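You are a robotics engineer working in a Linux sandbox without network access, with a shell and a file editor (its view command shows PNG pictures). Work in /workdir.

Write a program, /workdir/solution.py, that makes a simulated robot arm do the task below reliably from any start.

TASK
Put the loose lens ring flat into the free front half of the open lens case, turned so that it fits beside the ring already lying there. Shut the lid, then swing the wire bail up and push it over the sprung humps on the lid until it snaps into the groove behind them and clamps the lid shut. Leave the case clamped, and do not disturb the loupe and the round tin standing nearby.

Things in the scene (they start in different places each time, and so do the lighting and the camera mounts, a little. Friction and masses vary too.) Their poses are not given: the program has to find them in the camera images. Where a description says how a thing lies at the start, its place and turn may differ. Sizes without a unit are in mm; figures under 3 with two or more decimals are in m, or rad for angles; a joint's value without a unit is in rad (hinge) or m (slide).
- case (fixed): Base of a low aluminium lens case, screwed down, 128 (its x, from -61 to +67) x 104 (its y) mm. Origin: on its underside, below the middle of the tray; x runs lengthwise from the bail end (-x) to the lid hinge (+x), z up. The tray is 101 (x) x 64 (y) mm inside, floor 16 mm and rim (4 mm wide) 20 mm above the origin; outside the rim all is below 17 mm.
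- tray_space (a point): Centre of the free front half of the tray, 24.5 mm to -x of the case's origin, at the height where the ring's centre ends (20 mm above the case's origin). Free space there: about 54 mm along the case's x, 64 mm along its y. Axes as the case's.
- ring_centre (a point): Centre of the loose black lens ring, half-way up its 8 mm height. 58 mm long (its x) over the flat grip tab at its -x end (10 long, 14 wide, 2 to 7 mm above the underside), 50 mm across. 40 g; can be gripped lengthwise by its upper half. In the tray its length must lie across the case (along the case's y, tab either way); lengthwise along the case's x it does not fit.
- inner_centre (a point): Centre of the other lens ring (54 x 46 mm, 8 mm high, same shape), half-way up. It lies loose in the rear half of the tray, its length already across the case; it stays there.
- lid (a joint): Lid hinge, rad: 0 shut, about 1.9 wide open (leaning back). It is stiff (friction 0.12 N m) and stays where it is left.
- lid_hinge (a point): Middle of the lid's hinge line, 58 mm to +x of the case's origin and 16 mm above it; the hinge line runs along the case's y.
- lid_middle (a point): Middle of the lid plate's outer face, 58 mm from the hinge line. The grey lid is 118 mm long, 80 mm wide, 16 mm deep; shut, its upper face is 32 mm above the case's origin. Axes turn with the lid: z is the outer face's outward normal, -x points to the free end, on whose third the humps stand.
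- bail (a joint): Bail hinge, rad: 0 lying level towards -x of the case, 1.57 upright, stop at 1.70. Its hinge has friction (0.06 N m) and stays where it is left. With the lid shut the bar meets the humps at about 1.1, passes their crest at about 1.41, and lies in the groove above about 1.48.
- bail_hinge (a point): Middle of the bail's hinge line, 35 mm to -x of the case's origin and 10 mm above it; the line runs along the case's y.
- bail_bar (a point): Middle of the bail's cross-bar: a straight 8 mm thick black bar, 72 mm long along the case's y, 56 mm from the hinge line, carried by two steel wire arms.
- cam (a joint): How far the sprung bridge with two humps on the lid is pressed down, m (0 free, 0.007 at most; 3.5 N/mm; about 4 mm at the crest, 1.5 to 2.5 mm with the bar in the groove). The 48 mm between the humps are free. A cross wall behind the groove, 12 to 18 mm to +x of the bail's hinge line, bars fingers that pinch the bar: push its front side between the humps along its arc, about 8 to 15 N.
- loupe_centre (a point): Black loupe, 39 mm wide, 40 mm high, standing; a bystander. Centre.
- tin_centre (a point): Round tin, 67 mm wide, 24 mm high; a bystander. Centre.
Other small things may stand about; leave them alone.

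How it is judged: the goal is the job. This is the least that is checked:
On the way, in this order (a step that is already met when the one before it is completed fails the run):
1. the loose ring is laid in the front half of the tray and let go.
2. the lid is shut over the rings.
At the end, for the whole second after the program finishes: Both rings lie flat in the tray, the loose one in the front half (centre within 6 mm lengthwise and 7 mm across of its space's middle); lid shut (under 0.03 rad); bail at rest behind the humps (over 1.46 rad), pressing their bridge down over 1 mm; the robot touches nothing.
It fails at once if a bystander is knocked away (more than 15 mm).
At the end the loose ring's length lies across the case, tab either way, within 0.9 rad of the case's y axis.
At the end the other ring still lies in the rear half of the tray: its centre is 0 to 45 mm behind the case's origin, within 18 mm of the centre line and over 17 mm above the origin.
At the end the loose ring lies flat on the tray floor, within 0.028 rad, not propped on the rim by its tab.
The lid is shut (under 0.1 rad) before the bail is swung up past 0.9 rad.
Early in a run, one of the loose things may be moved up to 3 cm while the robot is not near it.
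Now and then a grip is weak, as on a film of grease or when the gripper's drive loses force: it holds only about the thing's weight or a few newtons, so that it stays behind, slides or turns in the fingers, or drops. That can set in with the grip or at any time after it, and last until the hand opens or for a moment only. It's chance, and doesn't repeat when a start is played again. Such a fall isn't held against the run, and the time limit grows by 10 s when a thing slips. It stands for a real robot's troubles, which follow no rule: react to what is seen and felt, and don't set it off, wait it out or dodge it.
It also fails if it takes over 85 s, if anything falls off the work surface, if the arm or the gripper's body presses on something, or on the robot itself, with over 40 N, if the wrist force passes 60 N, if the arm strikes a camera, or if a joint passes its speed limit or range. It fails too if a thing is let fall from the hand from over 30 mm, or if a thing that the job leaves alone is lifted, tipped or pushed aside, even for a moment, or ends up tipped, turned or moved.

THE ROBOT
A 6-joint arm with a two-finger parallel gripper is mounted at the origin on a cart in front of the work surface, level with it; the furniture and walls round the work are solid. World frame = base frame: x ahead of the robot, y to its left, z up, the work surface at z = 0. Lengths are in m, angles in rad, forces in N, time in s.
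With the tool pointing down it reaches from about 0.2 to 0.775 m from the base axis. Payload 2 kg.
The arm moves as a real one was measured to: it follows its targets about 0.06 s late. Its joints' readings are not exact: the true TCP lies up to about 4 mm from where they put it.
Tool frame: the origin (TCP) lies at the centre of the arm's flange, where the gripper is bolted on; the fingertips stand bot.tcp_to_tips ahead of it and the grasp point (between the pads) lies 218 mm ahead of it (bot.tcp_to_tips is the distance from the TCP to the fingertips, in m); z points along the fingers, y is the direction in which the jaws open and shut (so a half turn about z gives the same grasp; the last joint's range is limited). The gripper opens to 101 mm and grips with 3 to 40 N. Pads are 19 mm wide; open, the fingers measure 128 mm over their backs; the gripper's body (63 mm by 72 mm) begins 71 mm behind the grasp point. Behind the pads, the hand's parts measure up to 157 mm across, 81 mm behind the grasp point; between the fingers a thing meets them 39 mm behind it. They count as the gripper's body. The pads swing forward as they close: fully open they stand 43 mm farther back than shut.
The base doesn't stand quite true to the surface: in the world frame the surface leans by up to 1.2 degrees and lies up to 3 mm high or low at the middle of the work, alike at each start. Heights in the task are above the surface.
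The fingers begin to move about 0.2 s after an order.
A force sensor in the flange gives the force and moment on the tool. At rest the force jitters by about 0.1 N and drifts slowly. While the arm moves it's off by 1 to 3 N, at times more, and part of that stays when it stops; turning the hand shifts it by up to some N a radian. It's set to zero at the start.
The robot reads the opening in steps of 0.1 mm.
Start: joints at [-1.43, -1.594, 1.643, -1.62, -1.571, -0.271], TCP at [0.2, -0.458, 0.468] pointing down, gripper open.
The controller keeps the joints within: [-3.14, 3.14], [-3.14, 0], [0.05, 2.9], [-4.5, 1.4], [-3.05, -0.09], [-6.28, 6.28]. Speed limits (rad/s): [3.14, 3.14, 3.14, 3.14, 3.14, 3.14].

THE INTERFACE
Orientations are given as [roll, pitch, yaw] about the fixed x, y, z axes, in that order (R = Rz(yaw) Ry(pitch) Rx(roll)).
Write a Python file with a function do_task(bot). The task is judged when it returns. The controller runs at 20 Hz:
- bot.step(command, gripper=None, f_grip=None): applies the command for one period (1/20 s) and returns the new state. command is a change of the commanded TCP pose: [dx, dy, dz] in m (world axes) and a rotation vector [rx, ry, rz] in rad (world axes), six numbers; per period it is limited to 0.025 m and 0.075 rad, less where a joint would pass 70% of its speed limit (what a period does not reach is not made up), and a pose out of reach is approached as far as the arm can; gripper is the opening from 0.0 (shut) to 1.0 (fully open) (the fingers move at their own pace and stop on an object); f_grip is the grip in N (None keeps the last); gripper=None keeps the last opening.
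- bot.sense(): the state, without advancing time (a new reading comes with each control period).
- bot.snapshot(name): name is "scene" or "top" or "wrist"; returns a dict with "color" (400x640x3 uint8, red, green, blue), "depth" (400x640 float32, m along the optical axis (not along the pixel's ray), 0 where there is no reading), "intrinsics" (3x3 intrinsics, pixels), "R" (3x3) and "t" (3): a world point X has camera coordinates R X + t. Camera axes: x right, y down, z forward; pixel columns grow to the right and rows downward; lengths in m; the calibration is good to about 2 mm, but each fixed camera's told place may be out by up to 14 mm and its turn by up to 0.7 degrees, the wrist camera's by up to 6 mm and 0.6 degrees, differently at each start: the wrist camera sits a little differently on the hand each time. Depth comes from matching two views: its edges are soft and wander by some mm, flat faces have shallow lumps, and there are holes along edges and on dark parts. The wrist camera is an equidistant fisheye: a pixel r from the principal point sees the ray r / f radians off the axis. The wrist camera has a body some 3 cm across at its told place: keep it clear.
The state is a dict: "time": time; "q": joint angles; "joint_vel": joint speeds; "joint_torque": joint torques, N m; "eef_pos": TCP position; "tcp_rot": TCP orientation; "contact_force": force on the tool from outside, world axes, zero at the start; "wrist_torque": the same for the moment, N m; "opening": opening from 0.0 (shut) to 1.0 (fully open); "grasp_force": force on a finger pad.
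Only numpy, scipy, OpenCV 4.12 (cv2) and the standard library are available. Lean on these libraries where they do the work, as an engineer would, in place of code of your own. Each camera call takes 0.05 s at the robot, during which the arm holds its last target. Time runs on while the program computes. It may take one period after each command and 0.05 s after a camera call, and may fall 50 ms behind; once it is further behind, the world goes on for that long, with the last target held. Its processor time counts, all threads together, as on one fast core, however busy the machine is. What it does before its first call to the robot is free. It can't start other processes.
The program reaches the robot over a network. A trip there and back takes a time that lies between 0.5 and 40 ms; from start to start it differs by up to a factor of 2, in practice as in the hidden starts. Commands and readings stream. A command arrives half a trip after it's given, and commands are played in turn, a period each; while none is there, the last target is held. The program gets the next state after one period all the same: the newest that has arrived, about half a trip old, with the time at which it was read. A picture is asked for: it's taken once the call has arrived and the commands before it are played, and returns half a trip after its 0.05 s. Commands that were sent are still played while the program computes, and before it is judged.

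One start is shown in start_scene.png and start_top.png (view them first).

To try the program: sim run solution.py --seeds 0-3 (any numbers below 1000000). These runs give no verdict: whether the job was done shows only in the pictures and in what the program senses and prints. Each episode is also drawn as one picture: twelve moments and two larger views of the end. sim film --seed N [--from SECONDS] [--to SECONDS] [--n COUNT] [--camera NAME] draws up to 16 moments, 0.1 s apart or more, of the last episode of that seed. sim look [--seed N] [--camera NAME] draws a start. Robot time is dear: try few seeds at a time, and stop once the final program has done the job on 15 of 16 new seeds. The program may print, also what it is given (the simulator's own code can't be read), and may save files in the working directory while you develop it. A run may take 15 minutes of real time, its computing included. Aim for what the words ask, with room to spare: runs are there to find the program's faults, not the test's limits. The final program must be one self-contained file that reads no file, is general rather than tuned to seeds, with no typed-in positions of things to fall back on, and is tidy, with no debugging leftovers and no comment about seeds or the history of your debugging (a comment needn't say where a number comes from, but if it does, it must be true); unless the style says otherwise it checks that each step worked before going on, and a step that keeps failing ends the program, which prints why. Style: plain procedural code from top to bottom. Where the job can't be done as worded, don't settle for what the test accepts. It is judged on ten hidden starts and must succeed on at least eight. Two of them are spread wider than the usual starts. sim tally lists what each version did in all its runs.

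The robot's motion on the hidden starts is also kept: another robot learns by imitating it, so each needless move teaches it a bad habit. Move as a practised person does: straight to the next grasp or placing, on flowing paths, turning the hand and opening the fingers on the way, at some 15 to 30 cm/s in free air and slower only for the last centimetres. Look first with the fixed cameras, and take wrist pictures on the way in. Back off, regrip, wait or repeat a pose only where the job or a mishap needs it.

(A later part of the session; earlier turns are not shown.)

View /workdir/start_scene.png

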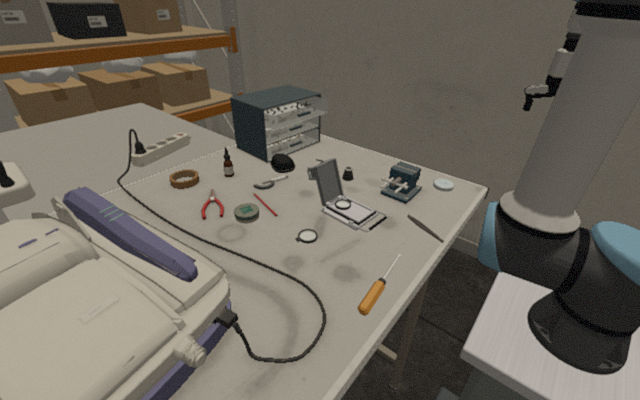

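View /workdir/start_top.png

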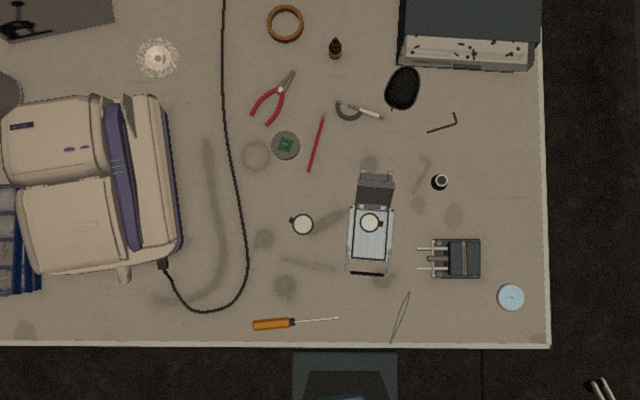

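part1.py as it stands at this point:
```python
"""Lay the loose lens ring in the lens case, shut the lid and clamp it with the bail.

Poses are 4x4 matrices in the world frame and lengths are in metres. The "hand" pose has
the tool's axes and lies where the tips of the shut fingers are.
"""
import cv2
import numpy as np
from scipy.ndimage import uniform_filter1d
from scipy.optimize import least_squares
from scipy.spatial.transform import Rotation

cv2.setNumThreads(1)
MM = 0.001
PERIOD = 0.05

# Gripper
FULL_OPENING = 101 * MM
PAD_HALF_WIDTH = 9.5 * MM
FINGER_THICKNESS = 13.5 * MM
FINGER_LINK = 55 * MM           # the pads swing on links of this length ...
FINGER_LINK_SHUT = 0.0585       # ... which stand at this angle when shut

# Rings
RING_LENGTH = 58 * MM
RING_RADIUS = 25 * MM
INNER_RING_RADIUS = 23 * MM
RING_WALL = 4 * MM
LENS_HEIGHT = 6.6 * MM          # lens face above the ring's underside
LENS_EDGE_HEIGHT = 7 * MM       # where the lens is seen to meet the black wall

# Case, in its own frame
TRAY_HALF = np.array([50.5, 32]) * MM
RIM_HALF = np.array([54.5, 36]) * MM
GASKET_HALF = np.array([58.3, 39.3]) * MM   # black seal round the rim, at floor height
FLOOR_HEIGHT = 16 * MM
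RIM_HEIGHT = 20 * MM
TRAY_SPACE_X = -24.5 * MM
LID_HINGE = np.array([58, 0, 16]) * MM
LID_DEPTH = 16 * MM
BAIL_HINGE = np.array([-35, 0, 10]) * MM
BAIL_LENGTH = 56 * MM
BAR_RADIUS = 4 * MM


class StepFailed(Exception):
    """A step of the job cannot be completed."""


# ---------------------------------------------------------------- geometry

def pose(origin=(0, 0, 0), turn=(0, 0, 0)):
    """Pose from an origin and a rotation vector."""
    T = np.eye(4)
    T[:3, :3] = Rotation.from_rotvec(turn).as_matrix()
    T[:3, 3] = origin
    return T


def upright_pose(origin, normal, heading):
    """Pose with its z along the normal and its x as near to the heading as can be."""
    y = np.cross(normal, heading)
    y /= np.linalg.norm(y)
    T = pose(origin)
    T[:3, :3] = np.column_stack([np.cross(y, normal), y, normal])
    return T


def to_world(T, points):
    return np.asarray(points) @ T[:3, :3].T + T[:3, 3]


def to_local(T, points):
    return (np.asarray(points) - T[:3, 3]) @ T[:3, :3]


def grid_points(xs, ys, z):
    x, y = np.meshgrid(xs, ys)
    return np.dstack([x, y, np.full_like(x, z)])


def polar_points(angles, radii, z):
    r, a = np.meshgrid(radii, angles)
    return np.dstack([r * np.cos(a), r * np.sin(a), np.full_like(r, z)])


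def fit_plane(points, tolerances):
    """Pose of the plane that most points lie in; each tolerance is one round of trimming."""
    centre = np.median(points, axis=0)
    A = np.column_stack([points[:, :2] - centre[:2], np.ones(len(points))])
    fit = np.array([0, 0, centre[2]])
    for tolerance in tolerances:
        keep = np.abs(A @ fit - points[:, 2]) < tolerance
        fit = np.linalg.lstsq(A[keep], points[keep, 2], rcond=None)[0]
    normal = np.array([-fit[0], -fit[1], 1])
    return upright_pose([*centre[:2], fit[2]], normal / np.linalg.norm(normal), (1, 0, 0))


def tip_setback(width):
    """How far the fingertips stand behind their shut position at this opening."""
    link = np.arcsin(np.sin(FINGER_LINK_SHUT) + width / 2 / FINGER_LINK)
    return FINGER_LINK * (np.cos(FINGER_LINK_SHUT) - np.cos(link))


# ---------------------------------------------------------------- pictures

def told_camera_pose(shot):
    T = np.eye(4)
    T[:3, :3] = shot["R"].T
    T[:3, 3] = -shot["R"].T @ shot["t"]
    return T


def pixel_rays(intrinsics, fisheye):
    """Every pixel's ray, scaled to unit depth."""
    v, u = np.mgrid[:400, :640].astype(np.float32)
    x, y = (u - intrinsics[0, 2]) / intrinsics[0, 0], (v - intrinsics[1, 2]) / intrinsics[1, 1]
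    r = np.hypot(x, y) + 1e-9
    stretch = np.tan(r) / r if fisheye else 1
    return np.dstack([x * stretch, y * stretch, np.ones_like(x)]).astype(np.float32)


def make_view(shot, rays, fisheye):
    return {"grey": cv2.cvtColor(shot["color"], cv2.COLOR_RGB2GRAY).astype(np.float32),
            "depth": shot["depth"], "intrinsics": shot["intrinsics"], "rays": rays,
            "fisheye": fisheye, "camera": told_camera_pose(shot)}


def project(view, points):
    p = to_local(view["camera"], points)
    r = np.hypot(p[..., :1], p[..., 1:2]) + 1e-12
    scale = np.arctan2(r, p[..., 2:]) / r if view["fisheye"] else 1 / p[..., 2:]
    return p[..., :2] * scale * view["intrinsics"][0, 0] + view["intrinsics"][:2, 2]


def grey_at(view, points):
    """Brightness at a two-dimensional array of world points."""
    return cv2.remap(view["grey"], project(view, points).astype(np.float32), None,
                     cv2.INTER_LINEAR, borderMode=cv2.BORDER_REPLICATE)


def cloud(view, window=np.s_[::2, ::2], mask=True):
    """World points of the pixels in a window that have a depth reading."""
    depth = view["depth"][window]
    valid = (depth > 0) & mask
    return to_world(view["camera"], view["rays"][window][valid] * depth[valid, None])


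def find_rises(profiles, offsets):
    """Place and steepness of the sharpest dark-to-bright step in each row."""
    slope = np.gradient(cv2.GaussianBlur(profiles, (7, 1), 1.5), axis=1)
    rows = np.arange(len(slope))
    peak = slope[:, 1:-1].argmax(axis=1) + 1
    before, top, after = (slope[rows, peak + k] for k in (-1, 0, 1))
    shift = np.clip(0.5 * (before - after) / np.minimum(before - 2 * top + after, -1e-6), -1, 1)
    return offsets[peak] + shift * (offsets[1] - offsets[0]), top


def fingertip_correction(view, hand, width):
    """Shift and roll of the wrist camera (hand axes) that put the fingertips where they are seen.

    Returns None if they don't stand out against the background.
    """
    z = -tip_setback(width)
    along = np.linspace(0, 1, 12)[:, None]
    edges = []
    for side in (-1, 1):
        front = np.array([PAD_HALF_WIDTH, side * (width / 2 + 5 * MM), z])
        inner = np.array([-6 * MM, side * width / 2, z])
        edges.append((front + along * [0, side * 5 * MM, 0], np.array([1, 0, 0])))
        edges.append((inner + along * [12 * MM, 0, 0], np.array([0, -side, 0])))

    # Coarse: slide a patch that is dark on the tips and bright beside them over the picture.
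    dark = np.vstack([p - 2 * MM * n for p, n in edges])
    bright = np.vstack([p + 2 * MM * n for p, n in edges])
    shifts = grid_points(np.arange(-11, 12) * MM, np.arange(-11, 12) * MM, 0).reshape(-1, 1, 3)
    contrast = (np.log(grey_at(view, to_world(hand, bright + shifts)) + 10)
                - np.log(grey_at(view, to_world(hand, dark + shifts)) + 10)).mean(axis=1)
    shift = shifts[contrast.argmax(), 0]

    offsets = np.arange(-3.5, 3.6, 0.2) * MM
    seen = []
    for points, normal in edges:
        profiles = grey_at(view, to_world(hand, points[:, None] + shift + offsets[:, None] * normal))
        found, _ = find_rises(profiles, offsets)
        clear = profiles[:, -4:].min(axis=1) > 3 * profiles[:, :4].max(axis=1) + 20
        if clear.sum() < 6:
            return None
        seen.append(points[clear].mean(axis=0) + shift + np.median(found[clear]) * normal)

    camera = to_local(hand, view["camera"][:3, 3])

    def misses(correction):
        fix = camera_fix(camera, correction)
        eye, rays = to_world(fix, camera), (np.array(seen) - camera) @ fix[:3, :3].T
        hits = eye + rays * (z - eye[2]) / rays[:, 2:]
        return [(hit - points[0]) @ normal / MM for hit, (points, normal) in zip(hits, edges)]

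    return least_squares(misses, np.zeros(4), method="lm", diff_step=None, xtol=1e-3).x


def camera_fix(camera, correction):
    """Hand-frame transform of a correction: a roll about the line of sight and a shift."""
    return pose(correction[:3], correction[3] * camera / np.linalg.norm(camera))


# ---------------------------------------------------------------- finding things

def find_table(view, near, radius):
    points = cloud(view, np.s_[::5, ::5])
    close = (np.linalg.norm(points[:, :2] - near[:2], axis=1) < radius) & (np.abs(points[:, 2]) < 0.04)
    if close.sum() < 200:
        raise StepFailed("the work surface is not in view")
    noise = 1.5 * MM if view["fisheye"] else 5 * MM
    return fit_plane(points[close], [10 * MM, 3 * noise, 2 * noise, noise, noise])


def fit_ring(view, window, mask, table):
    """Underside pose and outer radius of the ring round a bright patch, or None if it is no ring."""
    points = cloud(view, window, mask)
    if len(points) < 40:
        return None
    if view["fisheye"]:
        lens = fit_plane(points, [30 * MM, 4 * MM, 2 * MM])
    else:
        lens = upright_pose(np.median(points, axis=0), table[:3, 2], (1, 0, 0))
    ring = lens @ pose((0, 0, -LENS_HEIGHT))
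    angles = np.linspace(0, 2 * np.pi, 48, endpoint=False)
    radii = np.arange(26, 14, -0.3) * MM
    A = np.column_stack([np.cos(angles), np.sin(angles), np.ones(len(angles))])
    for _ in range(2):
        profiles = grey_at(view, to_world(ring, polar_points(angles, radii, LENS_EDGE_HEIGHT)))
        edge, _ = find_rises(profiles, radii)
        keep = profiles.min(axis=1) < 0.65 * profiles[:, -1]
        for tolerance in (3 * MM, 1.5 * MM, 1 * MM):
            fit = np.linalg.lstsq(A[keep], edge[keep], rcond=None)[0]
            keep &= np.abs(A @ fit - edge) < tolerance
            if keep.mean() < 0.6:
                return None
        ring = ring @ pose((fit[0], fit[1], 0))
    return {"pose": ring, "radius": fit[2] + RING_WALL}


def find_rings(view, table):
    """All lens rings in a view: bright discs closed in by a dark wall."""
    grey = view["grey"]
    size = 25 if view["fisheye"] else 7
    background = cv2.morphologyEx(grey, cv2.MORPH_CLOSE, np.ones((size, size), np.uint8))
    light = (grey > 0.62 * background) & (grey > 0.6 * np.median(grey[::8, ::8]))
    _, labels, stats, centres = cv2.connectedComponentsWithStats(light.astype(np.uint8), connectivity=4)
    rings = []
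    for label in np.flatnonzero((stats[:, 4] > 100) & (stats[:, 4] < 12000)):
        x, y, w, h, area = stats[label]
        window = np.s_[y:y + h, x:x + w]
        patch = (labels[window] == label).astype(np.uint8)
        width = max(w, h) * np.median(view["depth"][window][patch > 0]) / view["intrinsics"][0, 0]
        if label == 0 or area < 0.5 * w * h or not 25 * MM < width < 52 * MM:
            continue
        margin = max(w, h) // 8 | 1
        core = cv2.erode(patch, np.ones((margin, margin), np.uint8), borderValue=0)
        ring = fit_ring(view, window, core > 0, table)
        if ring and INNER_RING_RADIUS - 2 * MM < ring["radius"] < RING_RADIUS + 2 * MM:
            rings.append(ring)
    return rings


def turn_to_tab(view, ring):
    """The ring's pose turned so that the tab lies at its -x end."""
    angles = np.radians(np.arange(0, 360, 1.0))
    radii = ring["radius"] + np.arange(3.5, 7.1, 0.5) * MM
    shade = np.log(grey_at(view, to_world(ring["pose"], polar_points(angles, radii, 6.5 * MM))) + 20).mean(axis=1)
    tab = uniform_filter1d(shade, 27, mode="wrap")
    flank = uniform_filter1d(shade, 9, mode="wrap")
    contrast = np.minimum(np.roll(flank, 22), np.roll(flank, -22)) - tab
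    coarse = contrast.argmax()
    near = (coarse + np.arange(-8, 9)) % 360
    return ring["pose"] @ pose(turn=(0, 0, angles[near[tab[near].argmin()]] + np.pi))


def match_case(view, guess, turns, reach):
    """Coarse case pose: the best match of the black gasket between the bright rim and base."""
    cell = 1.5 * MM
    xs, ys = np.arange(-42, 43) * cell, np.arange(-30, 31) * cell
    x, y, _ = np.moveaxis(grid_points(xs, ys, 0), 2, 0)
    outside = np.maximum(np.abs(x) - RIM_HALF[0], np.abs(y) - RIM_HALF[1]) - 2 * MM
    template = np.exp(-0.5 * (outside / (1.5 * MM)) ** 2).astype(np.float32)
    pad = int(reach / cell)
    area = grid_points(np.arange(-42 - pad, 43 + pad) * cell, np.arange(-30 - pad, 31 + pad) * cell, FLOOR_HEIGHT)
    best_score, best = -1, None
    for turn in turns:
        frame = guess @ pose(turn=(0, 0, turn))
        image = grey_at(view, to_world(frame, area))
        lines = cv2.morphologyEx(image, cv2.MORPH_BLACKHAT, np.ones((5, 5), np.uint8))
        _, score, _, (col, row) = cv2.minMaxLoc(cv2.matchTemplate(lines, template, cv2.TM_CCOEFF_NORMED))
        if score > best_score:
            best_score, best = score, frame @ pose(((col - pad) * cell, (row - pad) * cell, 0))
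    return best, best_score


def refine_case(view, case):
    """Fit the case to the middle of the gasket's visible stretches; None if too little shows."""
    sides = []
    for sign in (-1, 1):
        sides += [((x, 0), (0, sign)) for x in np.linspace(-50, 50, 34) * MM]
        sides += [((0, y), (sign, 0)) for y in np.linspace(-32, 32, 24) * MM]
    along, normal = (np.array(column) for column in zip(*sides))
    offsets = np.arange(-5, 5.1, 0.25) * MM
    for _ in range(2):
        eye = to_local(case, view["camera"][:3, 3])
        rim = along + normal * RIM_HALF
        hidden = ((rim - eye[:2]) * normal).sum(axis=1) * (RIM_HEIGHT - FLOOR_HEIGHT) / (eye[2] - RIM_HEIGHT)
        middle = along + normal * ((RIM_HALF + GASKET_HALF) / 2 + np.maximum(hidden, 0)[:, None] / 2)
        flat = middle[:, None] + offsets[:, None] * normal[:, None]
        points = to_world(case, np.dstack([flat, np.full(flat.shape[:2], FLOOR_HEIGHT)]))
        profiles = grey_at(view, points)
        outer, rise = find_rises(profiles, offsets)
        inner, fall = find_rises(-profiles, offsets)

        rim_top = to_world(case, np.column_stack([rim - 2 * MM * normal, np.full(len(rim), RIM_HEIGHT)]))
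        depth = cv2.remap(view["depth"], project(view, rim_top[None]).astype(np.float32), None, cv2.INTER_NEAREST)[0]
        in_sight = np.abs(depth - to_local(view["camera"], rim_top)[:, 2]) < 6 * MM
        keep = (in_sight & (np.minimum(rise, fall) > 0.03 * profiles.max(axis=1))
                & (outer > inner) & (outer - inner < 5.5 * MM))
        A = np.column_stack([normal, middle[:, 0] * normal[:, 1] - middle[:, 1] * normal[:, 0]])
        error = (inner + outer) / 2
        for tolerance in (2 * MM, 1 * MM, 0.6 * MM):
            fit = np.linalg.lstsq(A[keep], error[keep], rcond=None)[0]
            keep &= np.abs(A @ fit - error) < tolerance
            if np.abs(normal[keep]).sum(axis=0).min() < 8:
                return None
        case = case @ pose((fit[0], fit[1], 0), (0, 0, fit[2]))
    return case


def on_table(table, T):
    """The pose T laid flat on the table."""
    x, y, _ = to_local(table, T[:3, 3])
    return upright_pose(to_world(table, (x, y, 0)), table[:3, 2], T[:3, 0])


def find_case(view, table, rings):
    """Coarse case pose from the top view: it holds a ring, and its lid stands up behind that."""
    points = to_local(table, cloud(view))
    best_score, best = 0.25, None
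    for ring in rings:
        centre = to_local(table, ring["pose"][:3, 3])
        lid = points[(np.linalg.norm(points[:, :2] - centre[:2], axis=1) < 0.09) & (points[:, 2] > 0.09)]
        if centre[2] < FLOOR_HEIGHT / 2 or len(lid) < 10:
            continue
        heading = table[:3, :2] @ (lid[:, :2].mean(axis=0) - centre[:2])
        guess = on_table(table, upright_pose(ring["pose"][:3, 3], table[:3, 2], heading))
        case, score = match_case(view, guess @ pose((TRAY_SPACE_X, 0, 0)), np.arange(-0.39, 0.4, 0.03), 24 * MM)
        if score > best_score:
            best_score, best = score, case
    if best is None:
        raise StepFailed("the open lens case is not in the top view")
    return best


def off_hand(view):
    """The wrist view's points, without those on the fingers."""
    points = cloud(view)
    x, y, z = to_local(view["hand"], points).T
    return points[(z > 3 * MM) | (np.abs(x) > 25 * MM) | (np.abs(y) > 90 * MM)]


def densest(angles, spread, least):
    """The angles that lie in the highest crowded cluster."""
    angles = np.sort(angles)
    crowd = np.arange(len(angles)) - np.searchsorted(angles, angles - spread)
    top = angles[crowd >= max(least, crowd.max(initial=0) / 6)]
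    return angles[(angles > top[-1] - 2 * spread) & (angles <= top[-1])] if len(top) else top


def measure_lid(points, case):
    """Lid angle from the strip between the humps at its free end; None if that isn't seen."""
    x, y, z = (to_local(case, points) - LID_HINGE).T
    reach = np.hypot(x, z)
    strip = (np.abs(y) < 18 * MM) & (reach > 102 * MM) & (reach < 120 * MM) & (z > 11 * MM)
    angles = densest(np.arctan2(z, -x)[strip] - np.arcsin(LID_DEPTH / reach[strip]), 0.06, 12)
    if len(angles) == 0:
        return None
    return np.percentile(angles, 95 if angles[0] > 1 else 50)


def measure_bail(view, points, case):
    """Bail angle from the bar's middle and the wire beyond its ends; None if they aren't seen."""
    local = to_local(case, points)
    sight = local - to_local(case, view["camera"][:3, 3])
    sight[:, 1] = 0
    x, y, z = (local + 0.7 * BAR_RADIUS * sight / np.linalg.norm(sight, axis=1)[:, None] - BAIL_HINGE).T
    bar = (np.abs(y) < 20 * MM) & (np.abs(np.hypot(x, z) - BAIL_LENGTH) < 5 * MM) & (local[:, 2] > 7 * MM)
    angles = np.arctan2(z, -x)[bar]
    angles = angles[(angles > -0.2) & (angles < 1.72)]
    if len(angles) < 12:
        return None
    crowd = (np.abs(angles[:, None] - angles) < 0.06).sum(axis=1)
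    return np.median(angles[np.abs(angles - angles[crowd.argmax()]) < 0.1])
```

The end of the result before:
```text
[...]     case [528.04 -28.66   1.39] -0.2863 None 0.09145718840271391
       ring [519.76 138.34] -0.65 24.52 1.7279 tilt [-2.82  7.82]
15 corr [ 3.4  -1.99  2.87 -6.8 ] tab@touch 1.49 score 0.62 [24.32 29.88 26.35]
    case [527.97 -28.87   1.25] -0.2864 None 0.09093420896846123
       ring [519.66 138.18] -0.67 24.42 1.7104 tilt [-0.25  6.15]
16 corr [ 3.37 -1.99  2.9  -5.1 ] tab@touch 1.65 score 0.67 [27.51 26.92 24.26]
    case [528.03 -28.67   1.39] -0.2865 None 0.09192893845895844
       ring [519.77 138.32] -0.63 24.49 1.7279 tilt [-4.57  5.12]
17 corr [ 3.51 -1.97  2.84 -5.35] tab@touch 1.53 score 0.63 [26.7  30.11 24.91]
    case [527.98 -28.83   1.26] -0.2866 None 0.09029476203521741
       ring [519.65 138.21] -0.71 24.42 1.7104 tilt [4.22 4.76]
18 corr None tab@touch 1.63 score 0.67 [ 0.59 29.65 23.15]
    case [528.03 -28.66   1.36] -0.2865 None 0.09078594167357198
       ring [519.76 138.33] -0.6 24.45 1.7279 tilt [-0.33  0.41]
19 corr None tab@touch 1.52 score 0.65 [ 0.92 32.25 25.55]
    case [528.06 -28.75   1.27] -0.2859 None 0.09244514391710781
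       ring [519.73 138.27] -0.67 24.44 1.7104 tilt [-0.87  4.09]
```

```bash
cd /workdir; python3 - <<'E'
s=open('part1.py').read()
a=s.index('def fingertip_correction');b=s.index('# ---------------------------------------------------------------- finding things')
s=s[:a]+'''def fingertip_correction(view, hand, width):
    """Shift and roll of the wrist camera (hand axes) that put the fingertips where they are seen.

    Returns None if their edges don't stand out cleanly against the background.
    """
    z = -tip_setback(width)
    along = np.linspace(0, 1, 12)[:, None]
    edges = []
    for side in (-1, 1):
        front = np.array([PAD_HALF_WIDTH, side * (width / 2 + 5 * MM), z])
        inner = np.array([-6 * MM, side * width / 2, z])
        edges.append((front + along * [0, side * 5 * MM, 0], np.array([1, 0, 0])))
        edges.append((inner + along * [12 * MM, 0, 0], np.array([0, -side, 0])))

    # Coarse: slide a pattern that is dark on the tips and bright beside them over the picture.
    shifts = grid_points(np.arange(-12, 13, 1.5) * MM, np.arange(-12, 13, 1.5) * MM, 0).reshape(-1, 1, 3)
    dark, bright = (grey_at(view, to_world(hand, np.vstack([p[::3] + gap * n for p, n in edges]) + shifts))
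                    for gap in (-2 * MM, 2 * MM))
    shift = shifts[np.log((bright + 10) / (dark + 10)).mean(axis=1).argmax(), 0]

    # Fine: each edge's offset is linear in the camera's shift and its roll about the line of sight.
    camera = to_local(hand, view["camera"][:3, 3])
    offsets = np.arange(-4, 4.1, 0.2) * MM
    A, errors = [], []
    for points, normal in edges:
        profiles = grey_at(view, to_world(hand, points[:, None] + shift + offsets[:, None] * normal))
        found, _ = find_rises(profiles, offsets)
        beyond = profiles[:, -7:]
        clean = ((beyond.min(axis=1) > np.maximum(3 * profiles[:, :4].max(axis=1), 0.8 * beyond.max(axis=1)))
                 & (np.abs(found - np.median(found)) < 0.3 * MM))
        if clean.sum() < 8:
            return None
        seen = points[clean].mean(axis=0) + shift + found[clean].mean() * normal
        ray = seen - camera
        gain = normal - np.array([0, 0, ray @ normal / ray[2]])
        A.append([*gain, gain @ np.cross(camera / np.linalg.norm(camera), seen)])
        errors.append((points[0] - seen) @ normal)
    return np.linalg.solve(A, errors) - FINGERTIP_FIT_BIAS


'''+s[b:]
s=s.replace("from scipy.optimize import least_squares\n","")
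s=s.replace("\n# Rings\n","FINGERTIP_FIT_BIAS = np.array([0, 0, 1.4 * MM, 0])   # measured by touching the table\n\n# Rings\n")
s=s.replace("LID_DEPTH = 16 * MM\n","LID_DEPTH = 16 * MM\nLID_REACH = 117 * MM            # from the hinge line to the free end\n")
s=s.replace("(reach < 120 * MM) & (z > 11 * MM)","(reach < 120 * MM) & (z > 11 * MM) & (x < 80 * MM)")
s=s.replace('''Bail angle from the bar's middle and the wire beyond its ends; None if they aren't seen.''',"Bail angle from the middle of its bar; None if that isn't seen.")
open('part1.py','w').write(s)
E
cat > part2.py <<'E'


# ---------------------------------------------------------------- the arm

def connect(bot):
    """The record of what has been commanded and sensed, which all motions share."""
    state = bot.sense()
    shot = bot.snapshot("wrist")
    arm = {"bot": bot, "state": state, "speed": 0.0, "corrections": [],
           "rays": pixel_rays(shot["intrinsics"], fisheye=True)}
    arm["hand"] = sensed_hand(arm)
    arm["mount"] = np.linalg.inv(arm["hand"]) @ told_camera_pose(shot)
    return arm


def sensed_hand(arm):
    flange = pose(arm["state"]["eef_pos"], Rotation.from_euler("xyz", arm["state"]["tcp_rot"]).as_rotvec())
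    return flange @ pose((0, 0, arm["bot"].tcp_to_tips))


def jaw_width(arm):
    return arm["state"]["opening"] * FULL_OPENING


def hand_pose(frame, tips, width=0.0, turn=0.0):
    """Hand pointing down a frame's z, turned about it, with its fingertips at a point of that frame."""
    return frame @ pose(tips, (0, 0, turn)) @ pose((0, 0, -tip_setback(width)), (np.pi, 0, 0))


def look(arm):
    """A wrist view, its camera pose corrected by what has been seen of the fingertips."""
    view = make_view(arm["bot"].snapshot("wrist"), arm["rays"], fisheye=True)
    view["hand"] = view["camera"] @ np.linalg.inv(arm["mount"])
    if abs(jaw_width(arm) - RING_APPROACH_WIDTH) < 1 * MM:
        correction = fingertip_correction(view, view["hand"], jaw_width(arm))
        if correction is not None:
            arm["corrections"].append(correction)
    if arm["corrections"]:
        correction = np.median(arm["corrections"], axis=0)
        sight = arm["mount"][:3, 3] / np.linalg.norm(arm["mount"][:3, 3])
        view["camera"] = view["hand"] @ pose(correction[:3], correction[3] * sight) @ arm["mount"]
    return view


def command(arm, hand, width=None, grip=None):
    """One control period towards a hand pose."""
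    back = (0, 0, -arm["bot"].tcp_to_tips)
    shift = to_world(hand, back) - to_world(arm["hand"], back)
    turn = Rotation.from_matrix(hand[:3, :3] @ arm["hand"][:3, :3].T).as_rotvec()
    opening = None if width is None else width / FULL_OPENING
    arm["state"] = arm["bot"].step(np.concatenate([shift, turn]), opening, grip)
    arm["hand"] = hand


def halt(arm):
    """Stop where the hand is, taking back what was commanded beyond."""
    command(arm, sensed_hand(arm))
    arm["speed"] = 0.0


def work_jaws(arm, width, grip=None):
    """Move the fingers until they have arrived or have stopped on something."""
    for period in range(30):
        before = jaw_width(arm)
        command(arm, arm["hand"], width, grip)
        stalled = period > 4 and abs(jaw_width(arm) - before) < 0.25 * MM
        if stalled or abs(jaw_width(arm) - width) < 1.5 * MM:
            return


def curve(*points):
    """The Bezier curve over these control points."""
    t = np.linspace(0, 1, 120)[:, None]
    points = np.array(points)[:, None]
    while len(points) > 1:
        points = points[:-1] * (1 - t) + points[1:] * t
    return points[0]


def schedule(arm, path, goal, speed, end_speed, turn_span):
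    """Hand poses, one a period, along a path that turns to the goal's axes over a span of its length."""
    steps = np.maximum(np.linalg.norm(np.diff(path, axis=0), axis=1), 1e-9)
    length = np.concatenate([[0], np.cumsum(steps)])
    turn = Rotation.from_matrix(goal[:3, :3] @ arm["hand"][:3, :3].T).as_rotvec()
    share = np.clip((length / length[-1] - turn_span[0]) / (turn_span[1] - turn_span[0]), 0, 1)
    share = share * share * (3 - 2 * share)
    heading = np.diff(path, axis=0) / steps[:, None]
    bend = np.pad(np.linalg.norm(np.diff(heading, axis=0), axis=1) / steps[1:], 1, mode="edge")
    spin = np.linalg.norm(turn) * np.gradient(share, length)
    limit = np.minimum(np.minimum(speed, TURN_RATE / (spin + 1e-9)), np.sqrt(ACCELERATION / (bend + 1e-9)))
    limit[0], limit[-1] = min(arm["speed"], limit[0]), min(end_speed, limit[-1])
    speeds = np.sqrt((limit ** 2 + 2 * ACCELERATION * np.abs(length[:, None] - length)).min(axis=1))
    times = np.concatenate([[0], np.cumsum(2 * steps / (speeds[1:] + speeds[:-1]))])
    ticks = np.linspace(0, times[-1], int(np.ceil(times[-1] / PERIOD)) + 1)[1:]
    poses = np.tile(np.eye(4), (len(ticks), 1, 1))
    poses[:, :3, :3] = Rotation.from_rotvec(np.interp(ticks, times, share)[:, None] * turn).as_matrix() @ arm["hand"][:3, :3]
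    poses[:, :3, 3] = np.column_stack([np.interp(ticks, times, axis) for axis in path.T])
    return poses


def follow(arm, path, goal, speed, end_speed=0.0, width=None, turn_span=(0, 1), stop=None):
    """Run along a path; False if the stop condition ended the motion early."""
    for hand in schedule(arm, path, goal, speed, end_speed, turn_span):
        command(arm, hand, width)
        if stop and stop():
            halt(arm)
            return False
    arm["speed"] = end_speed
    return True


def move(arm, goal, speed, via=(), **options):
    """Move to a hand pose, on a curve drawn towards the via points."""
    return follow(arm, curve(arm["hand"][:3, 3], *via, goal[:3, 3]), goal, speed, **options)


def pressed(arm, limit, axes=(0, 0, 1)):
    """A stop condition: the force along these world axes has changed by more than the limit."""
    bias = arm["state"]["contact_force"]
    return lambda: np.linalg.norm((arm["state"]["contact_force"] - bias) * axes) > limit


def raised(T, height):
    return pose((0, 0, height)) @ T


def lower(arm, goal, slow_height):
    """Come down on a pose, lined up and slow for the last stretch; False if something is in the way."""
    above = goal @ pose((0, 0, -slow_height))
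    drop = max(arm["hand"][2, 3] - above[2, 3], 0)
    return (move(arm, above, 0.12, via=[raised(above, 0.6 * drop)[:3, 3]], end_speed=CREEP_SPEED,
                 turn_span=(0, 0.8), stop=pressed(arm, 7))
            and move(arm, goal, CREEP_SPEED, stop=pressed(arm, 4)))


# ---------------------------------------------------------------- the ring

def loose_ring(rings, case):
    """Of the rings in a view, the loose one: the larger, and not the one in the tray's rear half."""
    def at_rear(ring):
        x, y, z = to_local(case, ring["pose"][:3, 3])
        return 15 * MM < x < 45 * MM and abs(y) < 18 * MM and z < FLOOR_HEIGHT + 5 * MM
    return max((r for r in rings if not at_rear(r)), key=lambda r: r["radius"], default=None)


def survey(bot):
    """Coarse poses of the case and the loose ring from the top camera."""
    shot = bot.snapshot("top")
    view = make_view(shot, pixel_rays(shot["intrinsics"], fisheye=False), fisheye=False)
    table = find_table(view, view["camera"][:3, 3], 0.35)
    rings = find_rings(view, table)
    case = find_case(view, table, rings)
    ring = loose_ring(rings, case)
    if ring is None:
        raise StepFailed("the loose ring is not in the top view")
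    return case, on_table(table, turn_to_tab(view, ring))


def inspect(arm, case):
    """A wrist view with the table, the rings and the loose ring's pose (None if unseen) in it."""
    view = look(arm)
    view["table"] = find_table(view, view["hand"][:3, 3], 0.2)
    view["rings"] = find_rings(view, view["table"])
    return view, loose_ring(view["rings"], case)


def locate_case(view, case):
    """The case's pose from a wrist view, given a rough one."""
    rough, _ = match_case(view, on_table(view["table"], case), [0], 27 * MM)
    return refine_case(view, rough)


def ring_grasp(ring, near):
    """Hand pose that grips the ring lengthwise by its upper half, turned the way nearest to a pose."""
    middle = (RING_RADIUS - RING_LENGTH / 2, 0, RING_GRIP_HEIGHT)
    grasps = [hand_pose(ring, middle, RING_LENGTH, turn) for turn in (np.pi / 2, -np.pi / 2)]
    return max(grasps, key=lambda grasp: grasp[:3, 0] @ near[:3, 0])


def pick_ring(arm, case, ring):
    """Fly to the ring, look at it on the way down and grip it; False if that missed."""
    hover = raised(ring_grasp(ring, case @ pose(turn=(0, 0, -0.1))), LOOK_HEIGHT)
    cruise = [*hover[:2, 3], max(arm["hand"][2, 3], hover[2, 3] + 0.01)]
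    move(arm, hover, TRAVEL_SPEED, via=[cruise], end_speed=0.05, width=RING_APPROACH_WIDTH, turn_span=(0, 0.95))
    view, seen = inspect(arm, case)
    if seen is None:
        return False
    ring = turn_to_tab(view, seen)
    if to_local(view["table"], ring[:3, 3])[2] < 1.2 * MM:
        ring = on_table(view["table"], ring)
    lower(arm, ring_grasp(ring, arm["hand"]), 3 * MM)
    work_jaws(arm, 0, RING_GRIP)
    return holding_ring(arm)


def holding_ring(arm):
    return abs(jaw_width(arm) - RING_LENGTH) < 2.5 * MM


def place_ring(arm, case):
    """Carry the ring over the tray, line it up from a picture, set it down and let go. Returns the case's pose."""
    hover = hand_pose(case, (TRAY_SPACE_X, 0, 45 * MM), RING_LENGTH)
    x, y, _ = to_local(case, arm["hand"][:3, 3])
    via = [raised(arm["hand"], 60 * MM)[:3, 3],
           to_world(case, (min((x + TRAY_SPACE_X) / 2, TRAY_SPACE_X), 0.6 * y, 50 * MM)),
           raised(hover, 15 * MM)[:3, 3]]
    if not move(arm, hover, 0.22, via=via, end_speed=0.03, turn_span=(0.05, 0.95), stop=lambda: not holding_ring(arm)):
        print("the ring slipped from the fingers")
        return case
    view, held = inspect(arm, case)
    found = locate_case(view, case)
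    if found is None or held is None:
        raise StepFailed("the tray and the held ring are not both in view")
    case = found
    offset, _, hang = to_local(view["hand"], held["pose"][:3, 3])
    height = max(RIM_HEIGHT + 0.6 * MM, FLOOR_HEIGHT + hang + tip_setback(RING_LENGTH))
    print("DBG held", to_local(view["hand"], held["pose"][:3, 3]) * 1e3, held["pose"][:3, 2] @ view["hand"][:3, :2], jaw_width(arm), height)
    lower(arm, hand_pose(case, (RING_PLACE_X - offset, 0, height), RING_LENGTH), 6 * MM)
    work_jaws(arm, RING_APPROACH_WIDTH)
    return case


def ring_seated(view, ring, case):
    """Whether the ring lies flat on the floor of the tray's front half, its length across the case."""
    ring = np.linalg.inv(case) @ turn_to_tab(view, ring)
    x, y, z = to_world(ring, (RING_RADIUS - RING_LENGTH / 2, 0, 0))
    print("DBG seated", np.array([x, y, z]) * 1e3, ring[:2, 2], ring[:2, 0], [to_local(case, r["pose"][:3, 3]) * 1e3 for r in view["rings"]])
    return (abs(x - TRAY_SPACE_X) < 5 * MM and abs(y) < 4 * MM and abs(z - FLOOR_HEIGHT) < 1 * MM
            and np.hypot(*ring[:2, 2]) < 0.025 and abs(ring[0, 0]) < 0.5)


def stow_ring(arm, case, ring):
    """Get the loose ring into the tray. Returns the case's exact pose."""
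    for _ in range(ATTEMPTS):
        if pick_ring(arm, case, ring):
            case = place_ring(arm, case)
        move(arm, raised(arm["hand"], 45 * MM), 0.2, end_speed=0.08, width=RING_APPROACH_WIDTH)
        view, seen = inspect(arm, case)
        if seen is None:
            raise StepFailed("the ring is lost")
        found = locate_case(view, case)
        if found is not None and ring_seated(view, seen, found):
            return found
        ring = turn_to_tab(view, seen)
    raise StepFailed("the ring would not go into the tray")


# ---------------------------------------------------------------- the lid

def lid_push_point(angle):
    """Where the shut fingertips are (case frame) when they bear on the lid's free end between the humps."""
    lid = pose(LID_HINGE, (0, angle, 0))
    if angle > np.pi / 2:       # the lid leans back, and its edge rests on the fingers' side
        touch = to_world(lid, (-LID_REACH, 0, LID_DEPTH)) - (0, 0, LID_OVERLAP)
    else:
        touch = to_world(lid, (LID_OVERLAP - LID_REACH, 0, LID_DEPTH))
    return touch + (PAD_HALF_WIDTH, 0, 0)


def push_lid(arm, case, angle):
    """Come in behind the lid and swing it down."""
    start = lid_push_point(angle + 0.03)
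    behind = lid_push_point(angle + 0.12)
    over = behind + (0, 0, 45 * MM)
    via = [over, behind + (3 * MM, 0, 5 * MM), behind + (3 * MM, 0, 0)] if angle > 1 else [over]
    arc = [lid_push_point(a) for a in np.linspace(angle + 0.03, 0.03, 100)[1:]]
    move(arm, hand_pose(case, start), 0.2, via=to_world(case, via), end_speed=0.06, width=0, stop=pressed(arm, 10))
    if follow(arm, to_world(case, [start] + arc), hand_pose(case, arc[-1]), 0.16, end_speed=CREEP_SPEED,
              stop=pressed(arm, 12, (1, 1, 1))):
        move(arm, hand_pose(case, lid_push_point(0.002)), CREEP_SPEED, stop=pressed(arm, 5))


def shut_lid(arm, case):
    """Shut the lid and bring the hand over the bail's bar. Returns the bail's angle."""
    for _ in range(ATTEMPTS):
        rise = to_world(case, (TRAY_SPACE_X, 0, 155 * MM))
        move(arm, hand_pose(case, (60 * MM, 0, 155 * MM)), 0.25, via=[rise], end_speed=0.12, width=0)
        angle = measure_lid(off_hand(look(arm)), case)
        print("DBG lid", angle)
        if angle is None:
            raise StepFailed("the lid is not in view")
        push_lid(arm, case, angle)

        hover = hand_pose(case, bar_point(0) + (0, 0, 42 * MM), turn=np.pi / 2)
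        via = to_world(case, [lid_push_point(0) + (-5 * MM, 0, 40 * MM), bar_point(0) + (0, 0, 70 * MM)])
        move(arm, hover, 0.2, via=via, end_speed=0.04, width=BAR_APPROACH_WIDTH, turn_span=(0.15, 1))
        view = look(arm)
        points = off_hand(view)
        angle = measure_lid(points, case)
        print("DBG lid after", angle, measure_bail(view, points, case))
        if angle is not None and angle < LID_SHUT:
            return measure_bail(view, points, case)
    raise StepFailed("the lid would not shut")


# ---------------------------------------------------------------- the bail

def bar_point(angle, radius=BAIL_LENGTH):
    return BAIL_HINGE + radius * np.array([-np.cos(angle), 0, np.sin(angle)])


def lift_bail(arm, case, angle):
    """Pinch the bar and swing it up to the humps, giving way along the wire arms; False if it slipped."""
    depth = np.array([0, 0, min(BAR_OVERLAP, bar_point(angle)[2] - 3 * MM)])
    lower(arm, hand_pose(case, bar_point(angle) - depth, 2 * BAR_RADIUS, np.pi / 2), 3 * MM)
    bias = arm["state"]["contact_force"]
    work_jaws(arm, 0, BAR_GRIP)
    radius, held = BAIL_LENGTH, True
    periods = int(max(BAIL_LIFTED - angle, 0) / BAIL_RATE / PERIOD) + 4
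    for share in np.linspace(0, 1, periods + 1)[1:]:
        swing = angle + (BAIL_LIFTED - angle) * share * share * (3 - 2 * share)
        force = (arm["state"]["contact_force"] - bias) @ case[:3, :3]
        held = abs(jaw_width(arm) - 2 * BAR_RADIUS) < 3 * MM and np.linalg.norm(force) < 30
        if not held:
            break
        outward = force @ (-np.cos(swing), 0, np.sin(swing))
        radius += BAIL_GIVE * (outward - np.clip(outward, -2, 2))
        print("DBG lift", round(swing, 2), force.round(1), round(radius * 1e3, 2), round(jaw_width(arm) * 1e3, 1))
        command(arm, hand_pose(case, bar_point(swing, radius) - depth, 2 * BAR_RADIUS, np.pi / 2))
    work_jaws(arm, BAR_RELEASE_WIDTH)
    return held


def bail_push_point(angle):
    """Where the shut fingertips are (case frame) when a finger's back bears on the bar's front."""
    return bar_point(angle) - (BAR_RADIUS + FINGER_THICKNESS, 0, BAR_OVERLAP)


def push_bail(arm, case, angle):
    """Step over the bar to its front side and push it along its arc into the groove."""
    clear = arm["hand"].copy()
    clear[2, 3] = max(clear[2, 3], to_world(case, bar_point(angle) + (0, 0, 6 * MM))[2])
    move(arm, clear, 0.1, end_speed=0.06)
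    start = bail_push_point(angle) - (2 * MM, 0, 0)
    via = [raised(clear, 8 * MM)[:3, 3], *to_world(case, [start + (-8 * MM, 0, 28 * MM), start + (-8 * MM, 0, 0)])]
    move(arm, hand_pose(case, start, turn=np.pi / 2), 0.12, via=via, end_speed=0.04, width=0, stop=pressed(arm, 10))
    arc = [start] + [bail_push_point(a) for a in np.linspace(angle, BAIL_HOME, 60)]
    follow(arm, to_world(case, arc), hand_pose(case, arc[-1], turn=np.pi / 2), 0.04, stop=pressed(arm, 32, (1, 1, 1)))


def clamp_bail(arm, case, angle):
    """Swing the bail up and push it home, until it is seen to lie in the groove."""
    for _ in range(ATTEMPTS):
        if angle is None:
            raise StepFailed("the bail's bar is not in view")
        if angle < BAIL_PUSHABLE and lift_bail(arm, case, angle):
            angle = BAIL_LIFTED
        if angle >= BAIL_PUSHABLE:
            push_bail(arm, case, angle)
            away = arm["hand"] @ pose((0, -8 * MM, -45 * MM))
            move(arm, away, 0.15, via=[to_world(arm["hand"], (0, -8 * MM, 0))])
        else:
            move(arm, raised(arm["hand"], 30 * MM), 0.15, width=BAR_APPROACH_WIDTH)
        view = look(arm)
        points = off_hand(view)
        angle = measure_bail(view, points, case)
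        print("DBG bail", angle, measure_lid(points, case))
        if angle is not None and angle > BAIL_CLAMPED:
            return
    raise StepFailed("the bail would not snap into the groove")


# ---------------------------------------------------------------- the job

def do_task(bot):
    try:
        arm = connect(bot)
        case, ring = survey(bot)
        case = stow_ring(arm, case, ring)
        print("DBG corr", np.array(arm["corrections"]) * 1e3, case[:3, 3])
        bail = shut_lid(arm, case)
        clamp_bail(arm, case, bail)
        print("done: the ring is in the case, the lid is shut and the bail is in the groove")
    except StepFailed as failure:
        print("giving up:", failure)
E
python3 - <<'E'
s=open('/workdir/part1.py').read()
s=s.replace('''

class StepFailed''','''
# Motion
TRAVEL_SPEED = 0.3
CREEP_SPEED = 0.012             # for the last millimetres before a hard contact
ACCELERATION = 0.7
TURN_RATE = 1.3
ATTEMPTS = 4

LOOK_HEIGHT = 60 * MM
RING_APPROACH_WIDTH = 68 * MM
RING_GRIP = 15                  # N
RING_GRIP_HEIGHT = 3.3 * MM     # fingertips above the ring's underside
RING_PLACE_X = -23.7 * MM
LID_OVERLAP = 9 * MM            # how far the fingertips reach past the lid's free end
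LID_SHUT = 0.035
BAR_APPROACH_WIDTH = 20 * MM
BAR_RELEASE_WIDTH = 15 * MM
BAR_GRIP = 8                    # N
BAR_OVERLAP = 8 * MM            # how far the fingertips reach past the bar's middle
BAIL_RATE = 0.9                 # rad/s
BAIL_GIVE = 0.03 * MM           # per newton and period
BAIL_PUSHABLE = 0.9
BAIL_LIFTED = 1.03
BAIL_HOME = 1.58
BAIL_CLAMPED = 1.48


class StepFailed''')
open('/workdir/part1.py','w').write(s)
E
cat part1.py part2.py > solution.py; rm part2.py
cat > wrap.py <<'E'

# ---- dev wrapper
import pickle as _p, os as _o, time as _t
np.set_printoptions(precision=3,suppress=True,linewidth=200)
_task=do_task
class _Rec:
    def __init__(s,b): s.b=b; s.tcp_to_tips=b.tcp_to_tips; s.log=[]; s.shots=[]
    def sense(s): return s.b.sense()
    def step(s,c,g=None,f=None):
        st=s.b.step(c,g,f); s.log.append((np.array(c),g,st)); return st
    def snapshot(s,n):
        d=s.b.snapshot(n); s.shots.append((n,d,s.b.sense())); return d
def do_task(bot):
    r=_Rec(bot)
    try: _task(r)
    finally:
        k='%06d'%(abs(r.shots[1][1]['t'][0])*1e7%1e6); print('log',k)
        _p.dump((r.log,r.shots),open('/workdir/data/r%s.pkl'%k,'wb'))
E
cat > run.sh <<'E'
cat solution.py wrap.py > dev.py; sim run dev.py --seeds $1
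E
sh run.sh 0
```

```text
seed 0: ran (18.99 s, 0.05 s of it while the program computed)
  peaks (forces smoothed over 0.04 s; joint_speed as a share of its limit): {'wrist_N': 20.69, 'joint_speed': 0.41}
  printed:
    DBG held [-0.311 -4.302 -6.002] [-0.003  0.002] 0.057560982142857146 0.0206
    DBG seated [-23.682   0.386  15.313] [ 0.004 -0.003] [0.01 1.  ] [array([28.175,  6.619, 15.288]), array([-23.643,   4.385,  15.326])]
    DBG corr [[ 3.415 -1.987  1.492 -5.624]] [ 0.527 -0.029  0.003]
    DBG lid 1.7608532158693704
    DBG lid after -0.0016966997172239706 0.09373311177833782
    DBG lift 0.1 [ 5.6  0.6 -1.6] 55.89 7.0
    DBG lift 0.11 [ 5.5  0.6 -1.6] 55.78 7.0
    DBG lift 0.13 [ 5.8  0.3 -2.4] 55.66 7.0
    DBG lift 0.16 [ 4.4  0.4 -2.3] 55.57 7.0
    DBG lift 0.2 [ 4.2  0.6 -3.4] 55.49 7.0
    DBG lift 0.24 [ 3.7  0.8 -3.8] 55.41 7.0
    DBG lift 0.29 [ 2.9  1.  -4.1] 55.36 7.0
    DBG lift 0.34 [ 1.8  1.  -3.8] 55.33 7.0
    DBG lift 0.39 [ 0.5  1.2 -3.8] 55.33 7.0
    DBG lift 0.45 [-0.4  0.5 -3.7] 55.33 7.0
    DBG lift 0.5 [-1.8  0.8 -3.4] 55.33 7.0
    DBG lift 0.56 [-3.4  0.3 -2. ] 55.33 7.0
    DBG lift 0.62 [-5.8  0.3 -1.4] 55.38 7.0
    DBG lift 0.68 [-8.   0.5  0.5] 55.52 7.0
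    DBG lift 0.73 [-11.2   0.6   2.9] 55.77 7.0
    DBG lift 0.79 [-13.8   0.2   5. ] 56.11 7.0
    DBG lift 0.84 [-15.9  -0.1   6.8] 56.52 7.0
    DBG lift 0.88 [-17.2   0.7   8.8] 56.99 7.0
    DBG lift 0.93 [-17.8  -0.2  10.9] 57.51 7.0
    DBG lift 0.96 [-16.6   0.5  11.8] 58.03 7.0
    DBG lift 0.99 [-15.2   0.4  11.2] 58.5 7.0
    DBG lift 1.01 [-11.6   0.2   8.7] 58.84 7.0
    DBG lift 1.03 [-8.1  0.5  5.4] 59.05 7.0
    DBG lift 1.03 [-5.6  1.2  2.4] 59.14 7.0
    DBG bail 1.5621704875392317 0.3667347595402102
    done: the ring is in the case, the lid is shut and the bail is in the groove
    log 604450
seed 0 drawn, picture: /workdir/pics/film_9_0.png
1 run
```

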